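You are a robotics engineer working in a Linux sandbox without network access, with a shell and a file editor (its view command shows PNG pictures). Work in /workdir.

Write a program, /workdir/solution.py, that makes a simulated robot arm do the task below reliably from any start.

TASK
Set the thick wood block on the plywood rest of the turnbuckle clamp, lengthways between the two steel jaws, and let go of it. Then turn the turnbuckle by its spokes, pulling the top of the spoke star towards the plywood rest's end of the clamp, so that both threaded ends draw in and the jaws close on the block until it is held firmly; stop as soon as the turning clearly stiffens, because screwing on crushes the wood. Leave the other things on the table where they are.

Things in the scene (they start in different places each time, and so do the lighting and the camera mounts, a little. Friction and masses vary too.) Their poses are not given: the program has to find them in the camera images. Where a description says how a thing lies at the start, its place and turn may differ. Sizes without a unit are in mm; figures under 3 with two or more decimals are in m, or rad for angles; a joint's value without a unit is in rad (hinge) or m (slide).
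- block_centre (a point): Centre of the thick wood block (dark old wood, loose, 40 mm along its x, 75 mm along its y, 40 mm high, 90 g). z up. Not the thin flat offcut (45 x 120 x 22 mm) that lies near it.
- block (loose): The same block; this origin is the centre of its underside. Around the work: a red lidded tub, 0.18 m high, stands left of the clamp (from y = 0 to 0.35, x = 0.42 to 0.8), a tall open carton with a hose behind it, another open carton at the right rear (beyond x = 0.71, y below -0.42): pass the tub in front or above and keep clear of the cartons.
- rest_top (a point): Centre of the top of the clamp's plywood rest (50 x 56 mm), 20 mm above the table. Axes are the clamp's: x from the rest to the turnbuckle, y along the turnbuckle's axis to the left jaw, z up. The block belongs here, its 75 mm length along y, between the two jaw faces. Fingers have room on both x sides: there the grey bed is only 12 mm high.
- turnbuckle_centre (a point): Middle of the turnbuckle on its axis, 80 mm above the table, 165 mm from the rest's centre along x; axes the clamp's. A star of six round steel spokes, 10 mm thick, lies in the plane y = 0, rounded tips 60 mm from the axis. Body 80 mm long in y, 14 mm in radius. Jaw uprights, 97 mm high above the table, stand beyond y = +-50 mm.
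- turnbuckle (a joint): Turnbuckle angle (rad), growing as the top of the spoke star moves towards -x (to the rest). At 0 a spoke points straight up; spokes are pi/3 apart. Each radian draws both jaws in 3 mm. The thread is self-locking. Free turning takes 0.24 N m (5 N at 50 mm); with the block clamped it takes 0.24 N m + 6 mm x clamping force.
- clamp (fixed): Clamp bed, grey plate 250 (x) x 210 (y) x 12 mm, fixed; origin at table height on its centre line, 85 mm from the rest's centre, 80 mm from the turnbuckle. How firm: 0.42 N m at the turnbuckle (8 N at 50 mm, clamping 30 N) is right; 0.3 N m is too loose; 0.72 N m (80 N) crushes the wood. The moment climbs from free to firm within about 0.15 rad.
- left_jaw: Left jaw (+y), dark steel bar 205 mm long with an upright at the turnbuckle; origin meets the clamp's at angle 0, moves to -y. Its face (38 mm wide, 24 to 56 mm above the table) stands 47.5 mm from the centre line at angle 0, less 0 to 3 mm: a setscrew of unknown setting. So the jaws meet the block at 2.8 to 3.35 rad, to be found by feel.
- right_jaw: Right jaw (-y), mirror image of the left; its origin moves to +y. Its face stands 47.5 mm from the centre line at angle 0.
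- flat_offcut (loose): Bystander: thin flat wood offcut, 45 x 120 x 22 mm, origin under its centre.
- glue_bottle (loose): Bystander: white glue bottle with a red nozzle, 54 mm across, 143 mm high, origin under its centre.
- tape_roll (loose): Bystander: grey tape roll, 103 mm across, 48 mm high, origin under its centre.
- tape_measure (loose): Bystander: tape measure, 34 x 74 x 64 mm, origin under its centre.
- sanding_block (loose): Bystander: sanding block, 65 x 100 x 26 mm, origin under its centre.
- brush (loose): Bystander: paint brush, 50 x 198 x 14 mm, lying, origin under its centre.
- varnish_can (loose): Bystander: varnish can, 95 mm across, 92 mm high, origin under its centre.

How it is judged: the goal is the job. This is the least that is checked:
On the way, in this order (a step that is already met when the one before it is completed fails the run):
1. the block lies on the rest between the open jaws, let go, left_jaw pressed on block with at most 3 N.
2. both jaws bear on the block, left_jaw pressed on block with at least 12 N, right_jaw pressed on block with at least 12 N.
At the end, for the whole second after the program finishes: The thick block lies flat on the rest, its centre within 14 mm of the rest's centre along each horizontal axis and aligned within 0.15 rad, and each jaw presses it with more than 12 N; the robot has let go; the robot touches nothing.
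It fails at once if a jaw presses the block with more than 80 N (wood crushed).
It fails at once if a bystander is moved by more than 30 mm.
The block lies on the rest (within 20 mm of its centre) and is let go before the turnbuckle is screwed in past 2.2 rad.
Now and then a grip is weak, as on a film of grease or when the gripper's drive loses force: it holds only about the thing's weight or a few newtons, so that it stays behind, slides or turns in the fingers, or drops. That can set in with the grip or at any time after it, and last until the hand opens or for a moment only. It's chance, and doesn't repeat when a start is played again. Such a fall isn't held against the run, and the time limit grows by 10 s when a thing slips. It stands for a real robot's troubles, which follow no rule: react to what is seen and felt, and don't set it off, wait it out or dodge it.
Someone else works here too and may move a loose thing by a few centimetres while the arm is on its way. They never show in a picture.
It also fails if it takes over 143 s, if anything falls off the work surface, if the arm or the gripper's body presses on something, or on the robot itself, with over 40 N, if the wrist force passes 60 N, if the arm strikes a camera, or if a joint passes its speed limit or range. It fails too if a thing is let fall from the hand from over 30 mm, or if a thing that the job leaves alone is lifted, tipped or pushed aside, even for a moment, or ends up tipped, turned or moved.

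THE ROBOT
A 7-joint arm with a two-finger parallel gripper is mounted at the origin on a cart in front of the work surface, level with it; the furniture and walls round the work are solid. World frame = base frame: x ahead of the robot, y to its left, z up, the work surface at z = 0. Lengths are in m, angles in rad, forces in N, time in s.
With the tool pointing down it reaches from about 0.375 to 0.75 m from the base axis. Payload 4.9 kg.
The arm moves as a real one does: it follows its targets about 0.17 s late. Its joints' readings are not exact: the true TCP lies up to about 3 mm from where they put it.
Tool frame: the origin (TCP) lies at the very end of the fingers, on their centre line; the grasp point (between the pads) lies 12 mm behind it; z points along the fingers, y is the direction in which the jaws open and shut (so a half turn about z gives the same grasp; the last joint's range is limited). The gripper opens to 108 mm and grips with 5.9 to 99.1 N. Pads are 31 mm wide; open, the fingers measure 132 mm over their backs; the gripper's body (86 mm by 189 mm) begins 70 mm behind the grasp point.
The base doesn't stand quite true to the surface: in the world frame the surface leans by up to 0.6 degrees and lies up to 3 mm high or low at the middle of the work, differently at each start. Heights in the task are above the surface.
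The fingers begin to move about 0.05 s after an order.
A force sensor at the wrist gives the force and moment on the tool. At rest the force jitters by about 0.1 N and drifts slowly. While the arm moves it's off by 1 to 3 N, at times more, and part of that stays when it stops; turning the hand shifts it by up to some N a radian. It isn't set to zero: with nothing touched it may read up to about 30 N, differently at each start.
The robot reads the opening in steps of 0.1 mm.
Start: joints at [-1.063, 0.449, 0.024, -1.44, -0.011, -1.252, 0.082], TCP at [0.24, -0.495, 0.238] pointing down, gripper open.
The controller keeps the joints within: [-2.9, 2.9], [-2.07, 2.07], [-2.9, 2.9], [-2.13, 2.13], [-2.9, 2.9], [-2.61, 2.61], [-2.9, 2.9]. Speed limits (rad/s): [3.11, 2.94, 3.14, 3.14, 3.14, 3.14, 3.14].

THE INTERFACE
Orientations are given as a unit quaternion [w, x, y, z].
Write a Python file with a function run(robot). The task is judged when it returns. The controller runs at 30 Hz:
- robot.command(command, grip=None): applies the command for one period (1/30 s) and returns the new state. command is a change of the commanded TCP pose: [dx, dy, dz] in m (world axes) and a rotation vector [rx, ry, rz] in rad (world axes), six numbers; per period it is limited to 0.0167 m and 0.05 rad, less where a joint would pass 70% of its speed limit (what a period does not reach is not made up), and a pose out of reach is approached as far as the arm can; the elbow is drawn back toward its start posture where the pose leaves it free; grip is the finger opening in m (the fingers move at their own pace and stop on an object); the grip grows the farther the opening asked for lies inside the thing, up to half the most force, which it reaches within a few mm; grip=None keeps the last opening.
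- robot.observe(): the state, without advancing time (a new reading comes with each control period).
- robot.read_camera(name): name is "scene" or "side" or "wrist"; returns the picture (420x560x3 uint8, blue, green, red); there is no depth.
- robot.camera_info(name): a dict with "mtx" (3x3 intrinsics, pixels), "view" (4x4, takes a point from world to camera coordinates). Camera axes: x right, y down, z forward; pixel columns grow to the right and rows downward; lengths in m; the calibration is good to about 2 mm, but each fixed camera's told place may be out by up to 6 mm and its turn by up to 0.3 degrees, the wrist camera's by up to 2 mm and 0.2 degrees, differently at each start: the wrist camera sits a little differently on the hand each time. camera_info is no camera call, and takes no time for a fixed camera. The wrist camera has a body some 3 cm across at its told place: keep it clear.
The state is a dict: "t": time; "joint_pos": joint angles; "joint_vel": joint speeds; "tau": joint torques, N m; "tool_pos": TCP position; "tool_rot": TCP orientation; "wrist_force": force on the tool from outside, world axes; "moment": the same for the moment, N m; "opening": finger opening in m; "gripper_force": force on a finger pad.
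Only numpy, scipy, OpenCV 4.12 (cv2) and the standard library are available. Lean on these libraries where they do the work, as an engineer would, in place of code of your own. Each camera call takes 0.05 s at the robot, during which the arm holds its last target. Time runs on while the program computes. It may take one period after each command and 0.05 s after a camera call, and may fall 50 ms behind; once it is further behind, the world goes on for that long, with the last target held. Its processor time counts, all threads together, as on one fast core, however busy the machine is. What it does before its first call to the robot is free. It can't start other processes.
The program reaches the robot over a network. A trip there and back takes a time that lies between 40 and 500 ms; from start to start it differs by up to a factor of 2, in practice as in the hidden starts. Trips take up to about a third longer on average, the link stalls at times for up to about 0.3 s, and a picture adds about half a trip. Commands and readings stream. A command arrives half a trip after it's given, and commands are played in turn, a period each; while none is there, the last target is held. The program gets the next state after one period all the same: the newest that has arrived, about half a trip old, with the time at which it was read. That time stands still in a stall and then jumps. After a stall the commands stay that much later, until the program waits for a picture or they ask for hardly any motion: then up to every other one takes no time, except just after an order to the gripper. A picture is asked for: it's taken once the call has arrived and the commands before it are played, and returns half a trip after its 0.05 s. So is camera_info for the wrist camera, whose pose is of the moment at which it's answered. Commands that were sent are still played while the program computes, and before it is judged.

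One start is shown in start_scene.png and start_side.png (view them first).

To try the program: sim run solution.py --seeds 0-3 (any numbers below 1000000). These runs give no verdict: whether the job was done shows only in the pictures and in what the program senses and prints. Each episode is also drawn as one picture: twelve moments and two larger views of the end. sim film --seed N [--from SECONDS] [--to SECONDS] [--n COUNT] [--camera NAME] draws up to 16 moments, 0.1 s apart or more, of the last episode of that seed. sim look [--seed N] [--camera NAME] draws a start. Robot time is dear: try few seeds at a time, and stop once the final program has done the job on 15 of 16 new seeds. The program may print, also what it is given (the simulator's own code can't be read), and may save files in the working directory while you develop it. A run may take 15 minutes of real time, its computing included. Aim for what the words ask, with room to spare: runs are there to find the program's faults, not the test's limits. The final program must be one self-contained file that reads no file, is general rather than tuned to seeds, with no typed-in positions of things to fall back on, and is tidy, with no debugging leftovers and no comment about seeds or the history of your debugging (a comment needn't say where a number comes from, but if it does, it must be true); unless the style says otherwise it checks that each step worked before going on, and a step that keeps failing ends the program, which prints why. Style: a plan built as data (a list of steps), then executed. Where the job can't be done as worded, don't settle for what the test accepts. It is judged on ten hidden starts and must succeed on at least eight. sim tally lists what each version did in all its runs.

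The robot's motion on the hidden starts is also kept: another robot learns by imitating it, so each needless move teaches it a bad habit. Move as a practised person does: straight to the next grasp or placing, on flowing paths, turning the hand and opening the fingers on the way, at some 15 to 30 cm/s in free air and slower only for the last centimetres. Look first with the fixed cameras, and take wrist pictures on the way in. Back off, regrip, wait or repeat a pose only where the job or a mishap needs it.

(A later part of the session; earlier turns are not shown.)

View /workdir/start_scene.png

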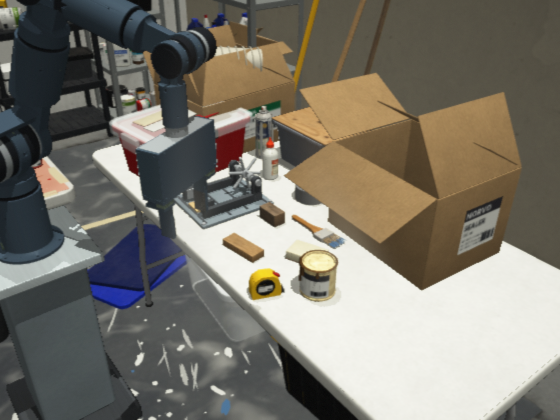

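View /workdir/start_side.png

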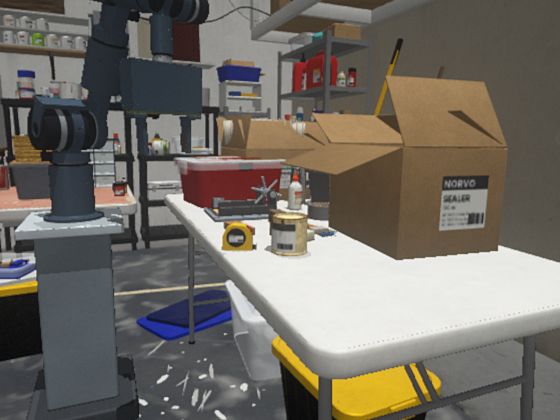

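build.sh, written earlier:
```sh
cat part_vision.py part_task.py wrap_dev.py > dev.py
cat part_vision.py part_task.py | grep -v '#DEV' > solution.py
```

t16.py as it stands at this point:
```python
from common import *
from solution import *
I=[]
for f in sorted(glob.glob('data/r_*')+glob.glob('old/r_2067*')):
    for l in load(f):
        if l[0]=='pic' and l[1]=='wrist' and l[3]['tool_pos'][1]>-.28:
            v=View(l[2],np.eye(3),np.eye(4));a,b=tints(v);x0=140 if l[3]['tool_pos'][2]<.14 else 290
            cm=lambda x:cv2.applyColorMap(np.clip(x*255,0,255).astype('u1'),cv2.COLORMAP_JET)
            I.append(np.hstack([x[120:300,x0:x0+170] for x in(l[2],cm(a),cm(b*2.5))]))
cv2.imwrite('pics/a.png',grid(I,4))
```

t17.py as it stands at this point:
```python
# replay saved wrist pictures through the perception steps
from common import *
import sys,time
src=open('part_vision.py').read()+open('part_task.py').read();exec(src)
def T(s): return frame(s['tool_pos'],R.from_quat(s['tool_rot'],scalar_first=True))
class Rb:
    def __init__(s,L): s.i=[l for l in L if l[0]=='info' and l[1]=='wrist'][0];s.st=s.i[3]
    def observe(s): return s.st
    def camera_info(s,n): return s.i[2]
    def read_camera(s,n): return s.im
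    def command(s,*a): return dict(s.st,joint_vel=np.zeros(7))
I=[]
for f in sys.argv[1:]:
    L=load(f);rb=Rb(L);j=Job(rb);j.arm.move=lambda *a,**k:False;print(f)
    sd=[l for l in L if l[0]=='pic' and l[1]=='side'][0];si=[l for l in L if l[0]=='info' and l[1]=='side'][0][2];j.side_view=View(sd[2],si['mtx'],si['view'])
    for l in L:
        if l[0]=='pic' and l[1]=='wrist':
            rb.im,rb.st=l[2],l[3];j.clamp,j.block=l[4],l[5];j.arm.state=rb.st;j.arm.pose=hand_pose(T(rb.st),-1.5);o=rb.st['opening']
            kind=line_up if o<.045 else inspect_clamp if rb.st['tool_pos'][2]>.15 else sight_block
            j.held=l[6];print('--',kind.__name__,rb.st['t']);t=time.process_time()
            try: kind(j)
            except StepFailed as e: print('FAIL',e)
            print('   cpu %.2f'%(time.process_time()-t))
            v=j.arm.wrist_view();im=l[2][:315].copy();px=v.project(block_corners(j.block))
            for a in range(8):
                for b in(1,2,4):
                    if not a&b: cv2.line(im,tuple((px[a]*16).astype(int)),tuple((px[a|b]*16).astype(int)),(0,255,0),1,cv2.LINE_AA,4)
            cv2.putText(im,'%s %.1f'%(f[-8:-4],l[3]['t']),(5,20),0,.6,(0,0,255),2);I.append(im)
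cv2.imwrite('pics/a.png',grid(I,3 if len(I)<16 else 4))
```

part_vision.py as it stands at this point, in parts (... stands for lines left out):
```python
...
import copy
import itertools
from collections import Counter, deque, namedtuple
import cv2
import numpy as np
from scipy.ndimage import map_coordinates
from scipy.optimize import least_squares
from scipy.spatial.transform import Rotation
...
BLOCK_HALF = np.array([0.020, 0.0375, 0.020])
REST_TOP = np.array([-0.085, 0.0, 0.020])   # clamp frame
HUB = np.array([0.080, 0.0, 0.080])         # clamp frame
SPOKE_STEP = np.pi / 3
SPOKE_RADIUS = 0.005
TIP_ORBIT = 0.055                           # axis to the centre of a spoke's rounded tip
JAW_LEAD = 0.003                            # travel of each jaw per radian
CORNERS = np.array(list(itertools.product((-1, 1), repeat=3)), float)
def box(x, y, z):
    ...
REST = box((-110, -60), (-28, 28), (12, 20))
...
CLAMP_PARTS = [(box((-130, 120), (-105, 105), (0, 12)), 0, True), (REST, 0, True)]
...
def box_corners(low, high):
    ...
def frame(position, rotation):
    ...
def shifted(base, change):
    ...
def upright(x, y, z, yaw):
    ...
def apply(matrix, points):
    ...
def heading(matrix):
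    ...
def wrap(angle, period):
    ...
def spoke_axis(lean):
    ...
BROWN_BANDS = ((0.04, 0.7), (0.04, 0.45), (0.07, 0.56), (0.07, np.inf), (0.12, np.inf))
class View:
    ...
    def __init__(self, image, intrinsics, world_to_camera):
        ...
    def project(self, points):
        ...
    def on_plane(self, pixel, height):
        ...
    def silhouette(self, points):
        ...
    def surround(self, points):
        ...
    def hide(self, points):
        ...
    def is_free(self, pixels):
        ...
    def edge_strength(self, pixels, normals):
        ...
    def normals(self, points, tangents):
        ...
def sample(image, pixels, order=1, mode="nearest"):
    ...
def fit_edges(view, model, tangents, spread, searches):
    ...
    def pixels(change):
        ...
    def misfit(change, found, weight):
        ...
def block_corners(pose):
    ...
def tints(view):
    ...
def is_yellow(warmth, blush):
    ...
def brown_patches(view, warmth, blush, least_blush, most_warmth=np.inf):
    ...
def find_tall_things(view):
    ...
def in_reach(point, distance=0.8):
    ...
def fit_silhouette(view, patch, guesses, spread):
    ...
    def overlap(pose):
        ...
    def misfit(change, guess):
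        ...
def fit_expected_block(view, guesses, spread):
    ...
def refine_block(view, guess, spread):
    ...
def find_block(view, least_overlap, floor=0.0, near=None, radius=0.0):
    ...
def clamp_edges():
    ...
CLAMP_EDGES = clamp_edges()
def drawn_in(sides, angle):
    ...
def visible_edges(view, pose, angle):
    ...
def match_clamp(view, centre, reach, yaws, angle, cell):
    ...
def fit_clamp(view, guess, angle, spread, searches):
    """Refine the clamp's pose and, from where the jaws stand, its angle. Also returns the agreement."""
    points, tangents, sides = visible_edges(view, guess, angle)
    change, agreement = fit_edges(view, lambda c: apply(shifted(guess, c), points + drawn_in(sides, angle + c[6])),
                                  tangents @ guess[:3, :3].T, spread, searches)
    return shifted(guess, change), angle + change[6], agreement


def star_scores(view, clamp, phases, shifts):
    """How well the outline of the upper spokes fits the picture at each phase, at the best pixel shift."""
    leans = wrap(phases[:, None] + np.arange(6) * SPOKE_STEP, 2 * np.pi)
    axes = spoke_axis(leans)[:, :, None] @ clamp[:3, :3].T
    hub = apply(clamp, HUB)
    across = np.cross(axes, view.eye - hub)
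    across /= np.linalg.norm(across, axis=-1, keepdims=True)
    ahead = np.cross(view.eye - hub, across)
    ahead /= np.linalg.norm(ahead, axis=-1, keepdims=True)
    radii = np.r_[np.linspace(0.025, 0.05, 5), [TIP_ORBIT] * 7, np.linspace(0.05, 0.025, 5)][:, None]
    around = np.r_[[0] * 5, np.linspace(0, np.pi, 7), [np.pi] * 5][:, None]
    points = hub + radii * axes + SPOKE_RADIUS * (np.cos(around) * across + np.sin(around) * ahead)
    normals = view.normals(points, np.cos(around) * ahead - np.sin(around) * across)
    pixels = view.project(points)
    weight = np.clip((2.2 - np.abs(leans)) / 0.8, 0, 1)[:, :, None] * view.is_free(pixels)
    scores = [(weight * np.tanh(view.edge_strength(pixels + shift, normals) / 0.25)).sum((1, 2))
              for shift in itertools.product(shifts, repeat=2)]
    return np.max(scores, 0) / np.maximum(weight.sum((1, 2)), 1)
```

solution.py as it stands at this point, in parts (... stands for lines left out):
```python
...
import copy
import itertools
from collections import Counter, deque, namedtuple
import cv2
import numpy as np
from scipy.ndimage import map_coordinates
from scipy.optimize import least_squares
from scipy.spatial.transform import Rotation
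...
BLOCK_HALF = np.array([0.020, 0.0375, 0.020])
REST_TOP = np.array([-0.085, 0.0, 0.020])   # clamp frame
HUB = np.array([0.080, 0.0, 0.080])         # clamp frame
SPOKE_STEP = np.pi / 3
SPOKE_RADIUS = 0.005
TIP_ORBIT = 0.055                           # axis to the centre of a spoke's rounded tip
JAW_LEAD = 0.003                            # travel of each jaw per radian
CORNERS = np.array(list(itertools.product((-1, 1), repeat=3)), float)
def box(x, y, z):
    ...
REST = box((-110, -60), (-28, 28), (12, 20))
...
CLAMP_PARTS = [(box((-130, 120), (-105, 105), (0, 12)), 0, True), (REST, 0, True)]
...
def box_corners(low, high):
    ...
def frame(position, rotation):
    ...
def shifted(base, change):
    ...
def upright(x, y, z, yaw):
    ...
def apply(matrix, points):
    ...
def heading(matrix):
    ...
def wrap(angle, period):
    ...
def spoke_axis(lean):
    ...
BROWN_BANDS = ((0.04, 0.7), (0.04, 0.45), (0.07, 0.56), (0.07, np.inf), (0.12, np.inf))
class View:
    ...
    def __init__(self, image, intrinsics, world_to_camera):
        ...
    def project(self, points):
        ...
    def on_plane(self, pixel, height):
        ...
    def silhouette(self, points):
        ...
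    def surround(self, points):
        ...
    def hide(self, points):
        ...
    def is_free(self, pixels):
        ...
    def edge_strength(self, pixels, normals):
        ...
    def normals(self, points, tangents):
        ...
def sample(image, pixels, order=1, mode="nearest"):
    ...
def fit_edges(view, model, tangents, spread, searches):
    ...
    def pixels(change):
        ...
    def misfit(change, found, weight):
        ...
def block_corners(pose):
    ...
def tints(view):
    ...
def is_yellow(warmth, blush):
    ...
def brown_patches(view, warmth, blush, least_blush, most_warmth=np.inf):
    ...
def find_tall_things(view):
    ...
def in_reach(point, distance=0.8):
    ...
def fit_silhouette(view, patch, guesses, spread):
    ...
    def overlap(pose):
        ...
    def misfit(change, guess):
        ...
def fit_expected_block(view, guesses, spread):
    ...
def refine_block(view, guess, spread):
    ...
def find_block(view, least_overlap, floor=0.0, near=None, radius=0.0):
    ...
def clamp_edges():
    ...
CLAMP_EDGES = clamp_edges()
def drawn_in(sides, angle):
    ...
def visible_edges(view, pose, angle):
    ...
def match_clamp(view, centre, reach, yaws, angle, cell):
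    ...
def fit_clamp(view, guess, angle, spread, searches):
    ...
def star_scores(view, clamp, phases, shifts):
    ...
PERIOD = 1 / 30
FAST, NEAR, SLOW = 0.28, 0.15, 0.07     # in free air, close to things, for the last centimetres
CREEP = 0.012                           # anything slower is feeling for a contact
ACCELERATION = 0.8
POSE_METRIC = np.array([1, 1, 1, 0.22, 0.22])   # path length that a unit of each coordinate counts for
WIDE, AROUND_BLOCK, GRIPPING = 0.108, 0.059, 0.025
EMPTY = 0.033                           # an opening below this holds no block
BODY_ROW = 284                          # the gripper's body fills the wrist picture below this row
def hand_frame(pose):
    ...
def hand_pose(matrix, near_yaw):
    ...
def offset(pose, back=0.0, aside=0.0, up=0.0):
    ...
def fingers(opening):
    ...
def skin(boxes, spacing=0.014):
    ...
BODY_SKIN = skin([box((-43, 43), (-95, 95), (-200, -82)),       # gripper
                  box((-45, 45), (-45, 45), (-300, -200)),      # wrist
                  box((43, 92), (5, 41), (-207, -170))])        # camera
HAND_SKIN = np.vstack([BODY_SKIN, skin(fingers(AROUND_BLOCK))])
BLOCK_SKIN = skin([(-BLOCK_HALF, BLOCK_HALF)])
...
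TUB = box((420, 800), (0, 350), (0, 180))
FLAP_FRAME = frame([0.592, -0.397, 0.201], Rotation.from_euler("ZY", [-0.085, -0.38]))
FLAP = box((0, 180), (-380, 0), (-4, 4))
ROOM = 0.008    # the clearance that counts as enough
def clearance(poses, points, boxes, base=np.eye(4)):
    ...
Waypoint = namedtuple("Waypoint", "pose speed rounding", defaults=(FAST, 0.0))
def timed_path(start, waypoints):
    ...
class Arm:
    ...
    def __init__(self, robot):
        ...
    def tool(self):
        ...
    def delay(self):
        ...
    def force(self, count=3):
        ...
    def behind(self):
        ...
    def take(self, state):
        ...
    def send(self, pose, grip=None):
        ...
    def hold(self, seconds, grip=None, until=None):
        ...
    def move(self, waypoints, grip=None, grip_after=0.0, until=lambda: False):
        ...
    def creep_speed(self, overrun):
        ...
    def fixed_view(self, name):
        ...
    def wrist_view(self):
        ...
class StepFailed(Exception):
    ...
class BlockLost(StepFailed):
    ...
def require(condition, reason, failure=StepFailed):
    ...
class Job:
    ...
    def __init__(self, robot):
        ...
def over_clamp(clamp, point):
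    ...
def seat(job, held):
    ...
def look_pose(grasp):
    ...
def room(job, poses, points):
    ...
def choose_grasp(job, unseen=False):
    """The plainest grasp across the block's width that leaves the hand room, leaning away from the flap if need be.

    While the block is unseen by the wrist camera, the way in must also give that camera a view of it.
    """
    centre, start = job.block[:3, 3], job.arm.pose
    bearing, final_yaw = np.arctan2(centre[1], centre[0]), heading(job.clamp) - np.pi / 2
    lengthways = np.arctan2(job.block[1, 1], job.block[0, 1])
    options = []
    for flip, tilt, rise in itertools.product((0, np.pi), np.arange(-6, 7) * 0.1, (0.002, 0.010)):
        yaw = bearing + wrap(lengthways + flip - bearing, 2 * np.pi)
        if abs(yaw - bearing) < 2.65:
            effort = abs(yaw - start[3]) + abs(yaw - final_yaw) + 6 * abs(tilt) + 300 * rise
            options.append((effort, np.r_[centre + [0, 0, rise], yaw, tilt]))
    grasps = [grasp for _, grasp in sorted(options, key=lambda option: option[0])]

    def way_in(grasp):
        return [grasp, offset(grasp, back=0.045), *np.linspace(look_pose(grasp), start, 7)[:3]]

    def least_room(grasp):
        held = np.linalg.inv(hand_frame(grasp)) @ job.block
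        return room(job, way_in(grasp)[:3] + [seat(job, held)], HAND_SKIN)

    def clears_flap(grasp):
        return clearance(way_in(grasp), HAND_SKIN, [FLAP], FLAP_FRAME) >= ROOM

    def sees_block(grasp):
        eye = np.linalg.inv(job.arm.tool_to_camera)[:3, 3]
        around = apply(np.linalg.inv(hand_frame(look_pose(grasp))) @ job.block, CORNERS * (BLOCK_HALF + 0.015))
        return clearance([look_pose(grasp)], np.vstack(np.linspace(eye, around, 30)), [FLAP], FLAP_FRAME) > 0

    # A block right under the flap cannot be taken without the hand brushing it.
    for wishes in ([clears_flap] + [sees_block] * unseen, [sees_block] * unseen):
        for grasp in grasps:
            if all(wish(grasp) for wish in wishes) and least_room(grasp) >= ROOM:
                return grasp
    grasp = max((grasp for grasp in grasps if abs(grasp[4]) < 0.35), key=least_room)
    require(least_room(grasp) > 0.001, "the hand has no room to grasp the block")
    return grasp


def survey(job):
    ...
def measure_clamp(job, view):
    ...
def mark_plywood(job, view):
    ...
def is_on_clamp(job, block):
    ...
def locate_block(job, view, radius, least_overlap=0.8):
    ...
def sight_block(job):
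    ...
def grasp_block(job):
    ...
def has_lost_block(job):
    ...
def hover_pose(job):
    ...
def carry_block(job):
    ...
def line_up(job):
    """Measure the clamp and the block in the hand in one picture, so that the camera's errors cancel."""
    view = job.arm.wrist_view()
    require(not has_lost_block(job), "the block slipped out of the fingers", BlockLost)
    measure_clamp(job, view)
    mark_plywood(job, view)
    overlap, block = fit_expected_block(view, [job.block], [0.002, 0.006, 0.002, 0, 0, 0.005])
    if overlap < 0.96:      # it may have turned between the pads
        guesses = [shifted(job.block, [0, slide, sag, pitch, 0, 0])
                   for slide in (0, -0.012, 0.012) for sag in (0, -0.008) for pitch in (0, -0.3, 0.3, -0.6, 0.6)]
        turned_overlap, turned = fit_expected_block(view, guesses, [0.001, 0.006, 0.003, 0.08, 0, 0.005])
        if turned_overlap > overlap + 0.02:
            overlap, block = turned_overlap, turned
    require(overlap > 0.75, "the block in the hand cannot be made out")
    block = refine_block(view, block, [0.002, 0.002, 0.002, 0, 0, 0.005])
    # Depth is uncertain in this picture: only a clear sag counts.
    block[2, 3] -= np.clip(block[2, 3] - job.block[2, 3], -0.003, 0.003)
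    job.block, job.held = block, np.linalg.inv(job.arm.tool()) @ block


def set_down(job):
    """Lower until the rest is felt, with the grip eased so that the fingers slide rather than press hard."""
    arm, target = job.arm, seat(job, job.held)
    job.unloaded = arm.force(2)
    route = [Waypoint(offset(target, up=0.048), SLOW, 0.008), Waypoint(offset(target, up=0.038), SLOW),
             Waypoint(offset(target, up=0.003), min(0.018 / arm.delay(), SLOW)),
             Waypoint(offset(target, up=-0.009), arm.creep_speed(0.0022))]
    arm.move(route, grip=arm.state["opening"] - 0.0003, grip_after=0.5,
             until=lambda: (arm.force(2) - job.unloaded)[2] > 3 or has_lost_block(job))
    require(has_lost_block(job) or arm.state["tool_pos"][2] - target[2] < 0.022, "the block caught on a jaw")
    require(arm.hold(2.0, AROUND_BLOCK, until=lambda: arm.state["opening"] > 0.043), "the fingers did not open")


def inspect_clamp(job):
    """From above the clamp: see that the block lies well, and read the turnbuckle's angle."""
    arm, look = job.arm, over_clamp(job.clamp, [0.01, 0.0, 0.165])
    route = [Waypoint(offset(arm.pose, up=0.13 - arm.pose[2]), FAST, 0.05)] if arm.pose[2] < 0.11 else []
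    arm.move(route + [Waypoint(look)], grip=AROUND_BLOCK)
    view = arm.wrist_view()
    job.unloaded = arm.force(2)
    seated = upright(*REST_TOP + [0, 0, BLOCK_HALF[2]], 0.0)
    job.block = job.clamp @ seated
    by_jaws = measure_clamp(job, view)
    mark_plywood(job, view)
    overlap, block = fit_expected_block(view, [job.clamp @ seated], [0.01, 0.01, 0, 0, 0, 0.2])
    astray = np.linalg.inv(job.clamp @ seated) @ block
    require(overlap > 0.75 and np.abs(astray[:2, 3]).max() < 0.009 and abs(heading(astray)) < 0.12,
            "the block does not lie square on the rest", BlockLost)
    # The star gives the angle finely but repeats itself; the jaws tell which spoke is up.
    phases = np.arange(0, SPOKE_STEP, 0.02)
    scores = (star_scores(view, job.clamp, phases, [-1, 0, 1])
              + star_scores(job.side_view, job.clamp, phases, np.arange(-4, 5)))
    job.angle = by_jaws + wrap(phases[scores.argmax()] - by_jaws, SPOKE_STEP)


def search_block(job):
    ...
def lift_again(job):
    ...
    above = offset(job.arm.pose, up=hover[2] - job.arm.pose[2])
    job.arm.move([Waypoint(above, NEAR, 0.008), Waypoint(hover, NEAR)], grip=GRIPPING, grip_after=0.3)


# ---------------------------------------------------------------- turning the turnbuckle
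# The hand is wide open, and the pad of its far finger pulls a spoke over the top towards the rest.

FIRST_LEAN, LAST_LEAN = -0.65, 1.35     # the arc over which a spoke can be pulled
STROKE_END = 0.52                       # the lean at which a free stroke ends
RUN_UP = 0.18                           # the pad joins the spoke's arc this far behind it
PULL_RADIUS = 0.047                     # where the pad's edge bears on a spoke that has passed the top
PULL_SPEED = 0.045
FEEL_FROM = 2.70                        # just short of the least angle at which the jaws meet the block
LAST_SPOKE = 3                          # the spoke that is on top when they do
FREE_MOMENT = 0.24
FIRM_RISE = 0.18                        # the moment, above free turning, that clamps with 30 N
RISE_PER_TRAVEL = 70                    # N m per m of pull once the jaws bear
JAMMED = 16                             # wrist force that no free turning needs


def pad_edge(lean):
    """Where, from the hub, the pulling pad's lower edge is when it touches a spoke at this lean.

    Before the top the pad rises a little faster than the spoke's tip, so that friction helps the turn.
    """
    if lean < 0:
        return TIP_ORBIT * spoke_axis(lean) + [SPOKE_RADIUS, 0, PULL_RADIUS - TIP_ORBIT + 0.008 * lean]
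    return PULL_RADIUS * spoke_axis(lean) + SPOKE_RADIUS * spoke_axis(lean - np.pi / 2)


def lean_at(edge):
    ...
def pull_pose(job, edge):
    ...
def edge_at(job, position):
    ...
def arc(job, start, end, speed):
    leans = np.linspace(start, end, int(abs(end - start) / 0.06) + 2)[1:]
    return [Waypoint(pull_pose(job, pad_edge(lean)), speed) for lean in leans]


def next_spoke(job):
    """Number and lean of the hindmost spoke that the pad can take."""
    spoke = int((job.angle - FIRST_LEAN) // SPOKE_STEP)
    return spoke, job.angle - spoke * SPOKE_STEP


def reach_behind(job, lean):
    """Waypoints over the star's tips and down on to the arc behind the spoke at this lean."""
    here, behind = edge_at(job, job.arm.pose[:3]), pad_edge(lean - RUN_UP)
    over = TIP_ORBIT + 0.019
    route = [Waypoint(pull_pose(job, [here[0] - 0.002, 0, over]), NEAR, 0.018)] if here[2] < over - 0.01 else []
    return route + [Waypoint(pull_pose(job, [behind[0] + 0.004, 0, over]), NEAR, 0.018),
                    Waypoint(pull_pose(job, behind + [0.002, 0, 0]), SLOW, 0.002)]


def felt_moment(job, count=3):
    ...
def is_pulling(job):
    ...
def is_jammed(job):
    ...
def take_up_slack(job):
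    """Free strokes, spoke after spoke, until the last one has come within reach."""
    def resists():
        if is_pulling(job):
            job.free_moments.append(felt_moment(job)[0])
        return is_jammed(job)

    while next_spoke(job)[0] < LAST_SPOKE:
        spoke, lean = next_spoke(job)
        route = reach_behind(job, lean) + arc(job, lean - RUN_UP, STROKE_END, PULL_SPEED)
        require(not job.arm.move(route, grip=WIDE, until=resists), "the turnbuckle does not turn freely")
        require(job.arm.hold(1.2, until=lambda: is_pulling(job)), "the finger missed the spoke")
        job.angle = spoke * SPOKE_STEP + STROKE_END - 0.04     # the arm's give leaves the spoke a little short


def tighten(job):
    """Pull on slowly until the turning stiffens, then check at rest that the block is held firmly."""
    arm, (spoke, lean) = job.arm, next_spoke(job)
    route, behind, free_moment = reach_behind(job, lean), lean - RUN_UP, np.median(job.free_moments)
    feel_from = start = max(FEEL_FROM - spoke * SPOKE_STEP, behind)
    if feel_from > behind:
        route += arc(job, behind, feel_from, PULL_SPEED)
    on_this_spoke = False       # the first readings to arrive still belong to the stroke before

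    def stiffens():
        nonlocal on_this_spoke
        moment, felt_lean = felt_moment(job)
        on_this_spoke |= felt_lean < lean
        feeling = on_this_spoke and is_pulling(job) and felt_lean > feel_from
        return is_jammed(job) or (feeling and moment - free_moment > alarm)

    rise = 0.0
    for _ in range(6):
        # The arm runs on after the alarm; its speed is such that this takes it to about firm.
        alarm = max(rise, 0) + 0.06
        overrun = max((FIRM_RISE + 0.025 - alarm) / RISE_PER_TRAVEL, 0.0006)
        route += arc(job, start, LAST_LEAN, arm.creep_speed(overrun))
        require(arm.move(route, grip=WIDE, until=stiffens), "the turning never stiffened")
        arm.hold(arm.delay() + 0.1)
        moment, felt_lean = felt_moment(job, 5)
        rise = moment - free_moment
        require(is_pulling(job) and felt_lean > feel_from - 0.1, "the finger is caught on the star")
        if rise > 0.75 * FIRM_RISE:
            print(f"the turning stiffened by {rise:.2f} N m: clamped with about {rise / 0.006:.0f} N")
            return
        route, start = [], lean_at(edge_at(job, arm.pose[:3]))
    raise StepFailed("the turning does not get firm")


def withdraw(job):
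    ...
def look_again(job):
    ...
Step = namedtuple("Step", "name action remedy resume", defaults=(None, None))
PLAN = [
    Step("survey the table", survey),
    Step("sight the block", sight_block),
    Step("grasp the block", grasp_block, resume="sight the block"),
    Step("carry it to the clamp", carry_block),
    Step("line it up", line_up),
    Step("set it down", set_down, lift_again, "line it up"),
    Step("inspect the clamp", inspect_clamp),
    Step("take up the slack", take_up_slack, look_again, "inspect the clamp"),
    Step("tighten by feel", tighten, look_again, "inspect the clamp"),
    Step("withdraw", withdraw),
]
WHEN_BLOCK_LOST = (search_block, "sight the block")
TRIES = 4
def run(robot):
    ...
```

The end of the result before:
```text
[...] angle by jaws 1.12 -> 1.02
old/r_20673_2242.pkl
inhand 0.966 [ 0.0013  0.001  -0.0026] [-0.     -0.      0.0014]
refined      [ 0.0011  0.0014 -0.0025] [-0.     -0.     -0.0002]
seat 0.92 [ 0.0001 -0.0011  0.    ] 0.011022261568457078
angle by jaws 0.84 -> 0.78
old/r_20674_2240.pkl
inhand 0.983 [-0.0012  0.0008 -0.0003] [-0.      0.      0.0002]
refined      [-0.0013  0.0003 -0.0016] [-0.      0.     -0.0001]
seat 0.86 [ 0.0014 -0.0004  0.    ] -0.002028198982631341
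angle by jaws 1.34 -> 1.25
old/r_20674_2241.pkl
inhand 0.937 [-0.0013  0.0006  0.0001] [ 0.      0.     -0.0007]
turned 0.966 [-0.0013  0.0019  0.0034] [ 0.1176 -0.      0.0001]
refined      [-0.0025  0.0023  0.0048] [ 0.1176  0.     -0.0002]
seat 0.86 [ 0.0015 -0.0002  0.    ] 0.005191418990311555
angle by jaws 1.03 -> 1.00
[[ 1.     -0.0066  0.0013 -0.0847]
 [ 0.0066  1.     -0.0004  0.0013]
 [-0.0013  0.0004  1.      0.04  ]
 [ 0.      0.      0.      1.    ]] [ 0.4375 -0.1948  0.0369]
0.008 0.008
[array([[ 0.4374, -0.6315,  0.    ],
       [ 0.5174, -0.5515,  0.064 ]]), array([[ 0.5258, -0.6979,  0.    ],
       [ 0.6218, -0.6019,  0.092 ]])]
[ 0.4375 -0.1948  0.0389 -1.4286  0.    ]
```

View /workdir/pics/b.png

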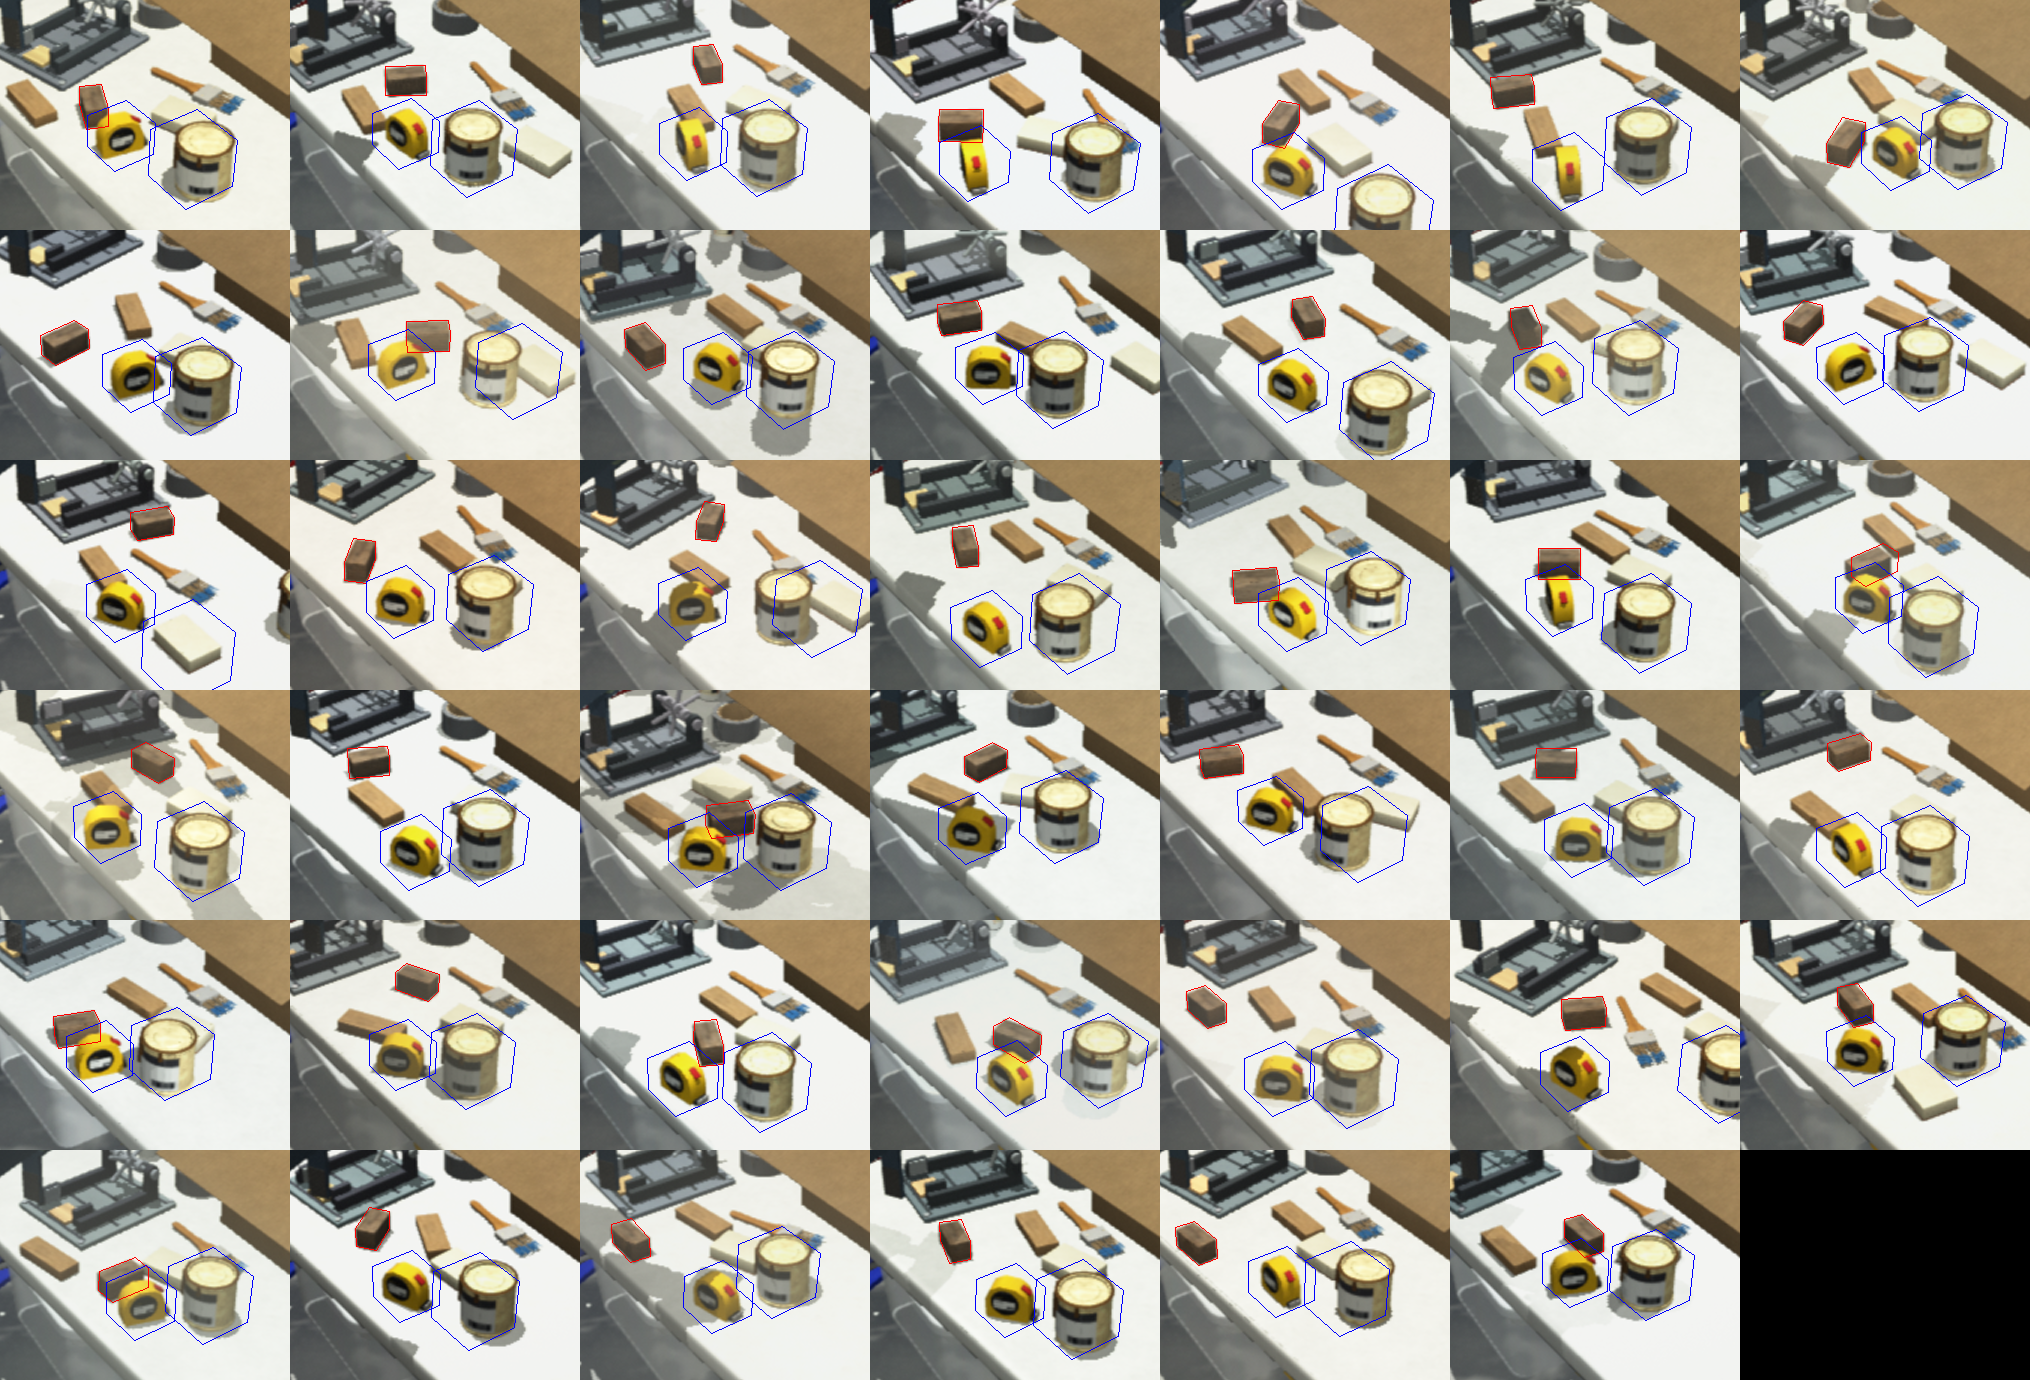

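```bash
cd /workdir; cat > t19.py <<'E'
exec(open('t17.py').read().split('I=[]')[0])
base=list(CLAMP_PARTS)
strip=[(box((-104,-66),(-50.5,-47.5),(56,56)),-1,True)]
out=[]
for f in sorted(glob.glob('data/r_*')+glob.glob('old/r_2067*')):
    L=load(f);rb=Rb(L);j=Job(rb);sd=[l for l in L if l[0]=='pic' and l[1]=='side'][0];si=[l for l in L if l[0]=='info' and l[1]=='side'][0][2];sv=View(sd[2],si['mtx'],si['view'])
    for l in L:
        if l[0]=='pic' and l[1]=='wrist' and l[3]['tool_pos'][2]>.15 and l[3]['tool_pos'][1]>-.28:
            rb.im,rb.st=l[2],l[3];j.arm.state=rb.st;j.arm.pose=hand_pose(T(rb.st),-1.5);v=j.arm.wrist_view();o=[]
            for a0 in(0.1,.7,1.3):
                j.clamp=l[4];j.block=j.clamp@upright(-.085,0,.04,0);j.angle=a0
                import io,contextlib
                with contextlib.redirect_stdout(io.StringIO()): o.append(measure_clamp(j,v))
            ph=np.arange(0,SPOKE_STEP,.02);s1=star_scores(v,j.clamp,ph,[-1,0,1]);s2=star_scores(sv,j.clamp,ph,np.arange(-4,5));a=o[1]+wrap(ph[(s1+s2).argmax()]-o[1],SPOKE_STEP)
            ys=np.arange(-.085,-.035,.00025);prof=lambda z,x0,x1:sample(v.shade,v.project(apply(j.clamp,np.stack([*np.meshgrid(np.linspace(x0,x1,20),ys),np.full((len(ys),20),z)],-1)))).mean(1)
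            p=prof(.056,-.1,-.07);g=np.gradient(p);m=(ys>-.053)&(ys<-.041);e=ys[m][g[m].argmax()]
            print(f[-8:-4],'a %.2f'%a,'w %.2f s %.2f'%(wrap(ph[s1.argmax()]-a,SPOKE_STEP),wrap(ph[s2.argmax()]-a,SPOKE_STEP)),(np.array(o)-a).round(2),'strip edge %.2f %.3f'%(e*1000-3*a,g[m].max()))
E
python3 t19.py
```

```text
2375 a 1.00 w 0.00 s 0.19 [0.07 0.13 0.14] strip edge -50.75 0.097
2379 a 0.20 w -0.00 s -0.00 [-0.41 -0.07  0.02] strip edge -50.60 0.125
2379 a 0.20 w -0.00 s -0.00 [-0.33 -0.09  0.26] strip edge -50.10 0.125
2376 a 0.22 w 0.00 s 0.02 [-0.02 -0.02  0.17] strip edge -50.91 0.106
2380 a 0.36 w 0.00 s 0.04 [0.07 0.08 0.3 ] strip edge -50.08 0.095
2409 a 0.98 w 0.00 s -0.04 [-0.58  0.07  0.08] strip edge -50.44 0.101
2239 a 1.02 w -0.02 s 0.17 [0.05 0.1  0.11] strip edge -50.81 0.092
2242 a 0.78 w 0.00 s 0.02 [-0.59  0.06  0.06] strip edge -50.84 0.091
2240 a 1.25 w 0.00 s 0.02 [-0.24  0.09  0.09] strip edge -50.99 0.085
2241 a 1.00 w 0.00 s -0.10 [-0.15  0.03  0.04] strip edge -51.00 0.108
```

```bash
cd /workdir; python3 - <<'E'
s=open('part_vision.py').read()
s=s.replace('''def star_scores''','''def angle_by_jaw_face(view, clamp, rough):
    """The turnbuckle's angle, from where the dark right jaw ends and the bright plate that is its face begins."""
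    angles = rough + np.arange(-0.9, 0.9, 0.05)
    x, y = np.meshgrid(np.linspace(-0.1, -0.07, 20), -0.0506 + JAW_LEAD * angles)
    shade = sample(view.shade, view.project(apply(clamp, np.stack([x, y, np.full_like(x, 0.056)], -1))))
    return angles[np.gradient(shade.mean(1)).argmax()]


def star_scores''')
open('part_vision.py','w').write(s)
s=open('part_task.py').read()
s=s.replace("    by_jaws = measure_clamp(job, view)\n","    by_bars = measure_clamp(job, view)\n    by_jaws = (by_bars + 2 * angle_by_jaw_face(view, job.clamp, by_bars)) / 3\n")
s=s.replace("print('angle by jaws %.2f -> %.2f'%(by_jaws,job.angle))","print('angle by bars %.2f jaws %.2f -> %.2f'%(by_bars,by_jaws,job.angle))")
s=s.replace("if turned_overlap > overlap + 0.02:","if turned_overlap > overlap + 0.02 and turned[:3, 2] @ block[:3, 2] < np.cos(0.15):")
s=s.replace("require(least_room(grasp) > 0.001,","require(unseen or least_room(grasp) > 0.001,")
s=s.replace("FIRST_LEAN, LAST_LEAN = -0.65, 1.35","FIRST_LEAN, LAST_LEAN = -0.62, 1.35")
s=s.replace("RUN_UP = 0.18                           # the pad joins the spoke's arc this far behind it\n","")
s=s.replace('''    """Number and lean of the hindmost spoke that the pad can take."""
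    spoke = int((job.angle - FIRST_LEAN) // SPOKE_STEP)
    return spoke, job.angle - spoke * SPOKE_STEP
''','''    """Number and lean of the hindmost spoke that the pad can take, and the lean at which the pad joins its arc."""
    spoke = int((job.angle - FIRST_LEAN) // SPOKE_STEP)
    lean = job.angle - spoke * SPOKE_STEP
    return spoke, lean, max(lean - 0.33, FIRST_LEAN - 0.18)
''').replace("down on to the arc behind the spoke at this lean","down on to their arc at this lean").replace("pad_edge(lean - RUN_UP)","pad_edge(lean)")
s=s.replace('''        spoke, lean = next_spoke(job)
        route = reach_behind(job, lean) + arc(job, lean - RUN_UP,''','''        spoke, _, behind = next_spoke(job)
        route = reach_behind(job, behind) + arc(job, behind,''')
s=s.replace('''    arm, (spoke, lean) = job.arm, next_spoke(job)
    route, behind, free_moment = reach_behind(job, lean), lean - RUN_UP, np.median(job.free_moments)
''','''    arm, (spoke, lean, behind) = job.arm, next_spoke(job)
    route, free_moment = reach_behind(job, behind), np.median(job.free_moments)
''')
open('part_task.py','w').write(s)
E
sh build.sh
cat > t20.py <<'E'
exec(open('t17.py').read().split('I=[]')[0])
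I=[]
for f in sys.argv[1:]:
    L=load(f);rb=Rb(L);j=Job(rb);sd=[l for l in L if l[0]=='pic' and l[1]=='side'][0];si=[l for l in L if l[0]=='info' and l[1]=='side'][0][2];sv=View(sd[2],si['mtx'],si['view'])
    ks=[k for k,l in enumerate(L) if l[0]=='pic' and l[1]=='wrist' and l[3]['tool_pos'][2]>.15 and l[3]['tool_pos'][1]>-.28]
    if not ks: continue
    l=L[ks[-1]];rest=[m for m in L[ks[-1]:] if m[0]=='log'];
    if len(rest)<50: continue
    j.clamp=rest[-1][4];rb.im,rb.st=l[2],l[3];j.arm.state=rb.st;j.arm.pose=hand_pose(T(rb.st),-1.5);v=j.arm.wrist_view()
    C=[];prev=0;pl=0;F=[]
    for m in rest:
        g=m[3]['gripper_force']>1;ln=lean_at(edge_at(j,m[3]['tool_pos']))
        if g and not prev: C.append('%.2f..%.2f'%(pl,ln));F.append(0)
        if g:F[-1]=max(F[-1],round(float(np.linalg.norm(m[3]['wrist_force']-l[3]['wrist_force'])),1))
        prev=g;pl=ln
    ph=np.arange(0,SPOKE_STEP,.02);s1=star_scores(v,j.clamp,ph,[-1,0,1]);s2=star_scores(sv,j.clamp,ph,np.arange(-4,5))
    print(f[-8:-4],'wrist %.2f side %.2f both %.2f'%tuple(wrap(ph[s.argmax()]+.1,SPOKE_STEP)-.1 for s in(s1,s2,s1+s2)),C,F)
    o=np.full((200,420,3),255,'u1')
    for s,c in((s1,(255,0,0)),(s2,(0,0,255))): cv2.polylines(o,[np.c_[ph*400,190-(s-s.min())*500].astype('i4')],False,c)
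    I.append(o)
cv2.imwrite('pics/a.png',grid(I,4))
E
python3 t20.py data/r_* old/r_2067*
```

View /workdir/pics/a.png

```text
2375 wrist -0.03 side 0.14 both -0.03 ['-0.04..-0.01', '-0.64..-0.62', '-0.61..-0.60', '-0.62..-0.60'] [6.9, 6.5, 7.0, 8.4]
2376 wrist 0.14 side 0.12 both 0.12 ['0.24..0.26', '-0.57..-0.54', '-0.57..-0.55', '-0.57..-0.55'] [7.7, 7.5, 7.6, 10.9]
2380 wrist 0.32 side 0.38 both 0.34 ['0.37..0.39', '-0.62..-0.60', '-0.61..-0.59', '-0.61..-0.60'] [7.0, 7.0, 7.2, 11.2]
2409 wrist -0.07 side -0.11 both -0.07 ['-0.10..-0.08', '-0.64..-0.59', '-0.59..-0.57'] [7.4, 7.8, 11.4]
2239 wrist -0.03 side 0.14 both -0.03 ['-0.03..-0.01', '-0.94..-0.90'] [8.1, 13.6]
2242 wrist -0.27 side -0.25 both -0.27 ['-0.25..-0.23', '-0.82..-0.76'] [8.8, 8.1]
2240 wrist 0.20 side 0.22 both 0.20 ['0.16..0.19', '-0.89..-0.85'] [7.6, 8.8]
2241 wrist -0.05 side -0.17 both -0.05 ['-0.06..-0.05', '-0.85..-0.81'] [9.2, 8.8]
```

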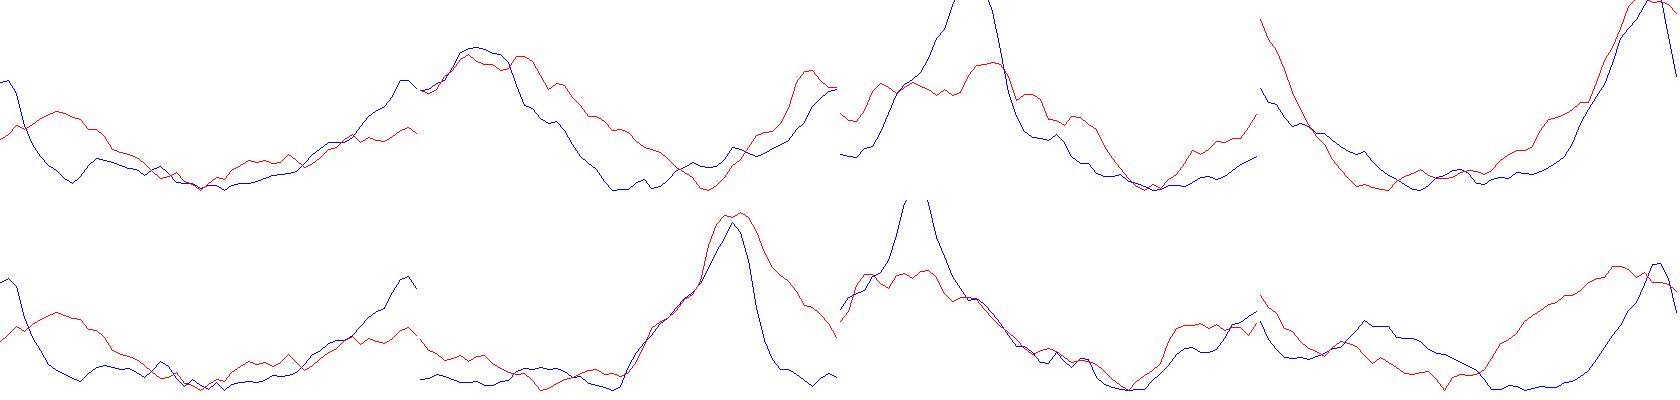

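```bash
cd /workdir; python3 - <<'E'
s=open('part_task.py').read()
a=s.index("    phases = np.arange(0, SPOKE_STEP");b=s.index("    print('angle by bars")
s=s[:a]+'''    angles = by_jaws + np.arange(-0.5, 0.51, 0.02)
    scores = (star_scores(view, job.clamp, angles, [-1, 0, 1])
              + 0.6 * star_scores(job.side_view, job.clamp, angles, np.arange(-4, 5)))
    job.angle = angles[np.argmax(scores - 0.6 * (angles - by_jaws) ** 2)]
'''+s[b:]
s=s.replace("arm.creep_speed(0.0022)","arm.creep_speed(0.0018)")
open('part_task.py','w').write(s)
s=open('part_vision.py').read()
s=s.replace("def star_scores(view, clamp, phases, shifts)","def star_scores(view, clamp, angles, shifts)").replace("at each phase,","at each angle,").replace("wrap(phases[:, None]","wrap(angles[:, None]")
open('part_vision.py','w').write(s)
E
sh build.sh; mv data/r_* old/; sim run dev.py --seeds 8,23,18,24,29,33 2>&1 | cut -c1-200 | grep -v -e '-- ' -e drawn
```

```text
seed 8: ran (38.73 s, 0.78 s of it while the program computed)
  peaks (forces smoothed over 0.04 s; joint_speed as a share of its limit): {'wrist_N': 34.12, 'joint_speed': 0.36}; upsets: ['block was moved 16 mm at 3.4 s']
  printed:
    /workdir/data/r_21152_2648.pkl
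    scene block [ 0.4368 -0.5063  0.02  ] 2.120671540260844
    wrist block [ 0.4389 -0.4929  0.0146] 2.0526886297580944 [0. 0.]
    grasp [ 0.4389 -0.4929  0.0166 -2.6597  0.    ]
    carry 0.0 0.008
    clamp [ 0.522  -0.1821 -0.0032] 0.138 0.53 0.90
    inhand 0.979 [-0.0001  0.0001  0.0021] [-0.      0.      0.0012]
    refined      [ 0.0003 -0.      0.0022] [-0.      0.     -0.0009]
    touch -0.0024 -0.0049 delay 0.50 gf 16.9
    clamp [ 0.5237 -0.1833 -0.0012] 0.135 0.15 0.92
    seat 0.91 [-0.0003 -0.0003  0.    ] 0.008950387232534827
    angle by bars 0.15 jaws 0.22 -> 0.20
    felt 0.152 free 0.254 angle 3.298 t 35.9 [ 8.9583  1.0023 -5.0053]
    the turning stiffened by 0.15 N m: clamped with about 25 N
    done
seed 23: ran (35.8 s, 0.92 s of it while the program computed)
  peaks (forces smoothed over 0.04 s; joint_speed as a share of its limit): {'wrist_N': 19.97, 'joint_speed': 0.26}; upsets: ['block was moved 27 mm at 2.9 s']
  printed:
    /workdir/data/r_21152_2652.pkl
    scene block [ 0.5896 -0.4002  0.02  ] 0.113658645019746
    wrist block [ 0.6025 -0.3926  0.0187] 0.1667322307492401 [0. 0.]
    grasp [ 0.6025 -0.3926  0.0207 -1.4041  0.    ]
    carry 0.0 0.0
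    clamp [ 0.5931 -0.2149 -0.0002] -0.167 1.49 0.98
    inhand 0.980 [-0.0008  0.0014 -0.0002] [-0.      0.     -0.0004]
    refined      [-0.001   0.0012  0.0002] [-0.      0.     -0.0001]
    touch -0.0016 -0.0033 delay 0.67 gf 16.1
    clamp [ 0.5944 -0.2151  0.0022] -0.163 1.26 0.89
    seat 0.90 [-0.0005 -0.0016  0.    ] 0.0001943842971594247
    angle by bars 1.26 jaws 1.19 -> 1.31
    felt 0.152 free 0.231 angle 3.388 t 32.9 [ 8.7003 -2.3995 -5.169 ]
    the turning stiffened by 0.15 N m: clamped with about 25 N
    done
seed 18: ran (35.48 s, 1.05 s of it while the program computed)
  peaks (forces smoothed over 0.04 s; joint_speed as a share of its limit): {'wrist_N': 22.62, 'joint_speed': 0.36}; upsets: ['block was moved 35 mm at 4.0 s']
  printed:
    /workdir/data/r_21152_2654.pkl
    scene block [ 0.6198 -0.2962  0.02  ] 2.2737696595439774
    wrist block [ 0.6405 -0.2813  0.0182] 2.2419382786570456 [0. 0.]
    grasp [ 0.6405 -0.2813  0.0202 -2.4705  0.    ]
    carry 0.0 0.008
    clamp [ 0.5498 -0.1277 -0.0003] 0.201 0.07 0.83
    inhand 0.954 [ 0.0009 -0.0013 -0.0001] [-0.      0.      0.0005]
    turned 0.961 [ 0.0008 -0.0013 -0.0003] [ 0.0042 -0.     -0.0002]
    refined      [ 0.001  -0.0011 -0.0009] [-0.     0.     0.001]
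    touch -0.0019 -0.0043 delay 0.50 gf 16.1
    clamp [ 0.552  -0.129   0.0004] 0.197 0.08 0.90
    seat 0.89 [-0.001  -0.0007  0.    ] 0.011765004225858829
    angle by bars 0.08 jaws 0.28 -> 0.28
    felt 0.175 free 0.231 angle 3.129 t 32.7 [ 6.9537  1.7887 -7.2808]
    the turning stiffened by 0.18 N m: clamped with about 29 N
    done
seed 24: ran (26.64 s, 1.21 s of it while the program computed)
  peaks (forces smoothed over 0.04 s; joint_speed as a share of its limit): {'wrist_N': 42.92, 'joint_speed': 0.15}; upsets: ['block was moved 35 mm at 4.2 s']
  printed:
    /workdir/data/r_21152_2653.pkl
    scene block [ 0.5137 -0.3033  0.02  ] 1.0351864408743363
    wrist block [ 0.4918 -0.3143  0.0137] 1.2760267676684784 [0. 0.]
    grasp [ 0.4918 -0.3143  0.0157 -0.2948  0.    ]
    grasp the block: the fingers did not close on the block
    scene block [ 0.4915 -0.3161  0.02  ] 1.2680231015458707
    wrist block [ 0.491  -0.3154  0.0143] 1.2889076052282142 [0. 0.]
    grasp [ 0.491  -0.3154  0.0163 -0.2819  0.    ]
    grasp the block: the fingers did not close on the block
    scene block [ 0.4908 -0.3171  0.02  ] 1.2862814823206663
    wrist block [ 0.4907 -0.3169  0.0145] 1.297769216274116 [0. 0.]
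    grasp [ 0.4907 -0.3169  0.0165 -0.273   0.    ]
    grasp the block: the fingers did not close on the block
    scene block [ 0.4909 -0.3194  0.02  ] 1.3001182373044644
    wrist block [ 0.4904 -0.3186  0.0141] 1.3083338839378968 [0. 0.]
    grasp [ 0.4904 -0.3186  0.0161 -0.2625  0.    ]
    grasp the block: the fingers did not close on the block
    giving up: 'grasp the block' failed 4 times
seed 29: ran (33.12 s, 0.74 s of it while the program computed)
  peaks (forces smoothed over 0.04 s; joint_speed as a share of its limit): {'wrist_N': 23.6, 'joint_speed': 0.41}
  printed:
    /workdir/data/r_21219_2682.pkl
    scene block [ 0.5908 -0.3029  0.02  ] 1.42089753817315
    wrist block [ 0.5788 -0.3016  0.0166] 1.4438738359650785 [0. 0.]
    grasp [ 0.5788 -0.3016  0.0186 -0.1269  0.2   ]
    carry 0.0 0.008
    clamp [ 0.543  -0.1339 -0.0038] -0.095 1.35 0.95
    inhand 0.969 [-0.0009  0.0005 -0.001 ] [0.     0.     0.0039]
    refined      [-0.0006  0.0011 -0.001 ] [0.     0.     0.0048]
    touch 0.0001 -0.0022 delay 0.73 gf 16.6
    clamp [ 0.5453 -0.1329 -0.0025] -0.091 1.15 0.91
    seat 0.89 [-0.001  -0.0016  0.    ] 0.001674884867632047
    angle by bars 1.15 jaws 1.05 -> 1.11
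    felt 0.195 free 0.262 angle 2.882 t 29.9 [ 7.1526 -0.5287 -4.0356]
    the turning stiffened by 0.20 N m: clamped with about 33 N
    done
seed 33: ran (30.91 s, 0.66 s of it while the program computed)
  peaks (forces smoothed over 0.04 s; joint_speed as a share of its limit): {'wrist_N': 18.45, 'joint_speed': 0.26}; upsets: ['block was moved 18 mm at 2.6 s']
  printed:
    /workdir/data/r_21234_2690.pkl
    scene block [ 0.4996 -0.5163  0.02  ] 0.05779145415586317
    wrist block [ 0.5147 -0.5104  0.0153] 0.3291175754423274 [0. 0.]
    grasp [ 0.5147 -0.5104  0.0173 -1.2417  0.    ]
    carry 0.0 0.0
    clamp [ 0.5505 -0.1685 -0.0039] -0.103 1.61 0.87
    inhand 0.959 [-0.0008  0.0011 -0.0013] [-0.      0.     -0.0017]
    turned 0.960 [-0.0007  0.0012 -0.0018] [-0.0054  0.     -0.0023]
    refined      [-0.001   0.0007 -0.0011] [-0.     -0.     -0.0033]
    touch 0.0003 -0.0018 delay 0.53 gf 17.1
    clamp [ 0.5518 -0.1689 -0.0018] -0.102 1.43 0.90
    seat 0.88 [ 0.0012 -0.0013  0.    ] -0.00094154699477967
    angle by bars 1.43 jaws 1.23 -> 1.29
    felt 0.166 free 0.240 angle 3.152 t 28.2 [ 7.3427 -1.3283 -7.6315]
    the turning stiffened by 0.17 N m: clamped with about 28 N
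    done
6 run
```

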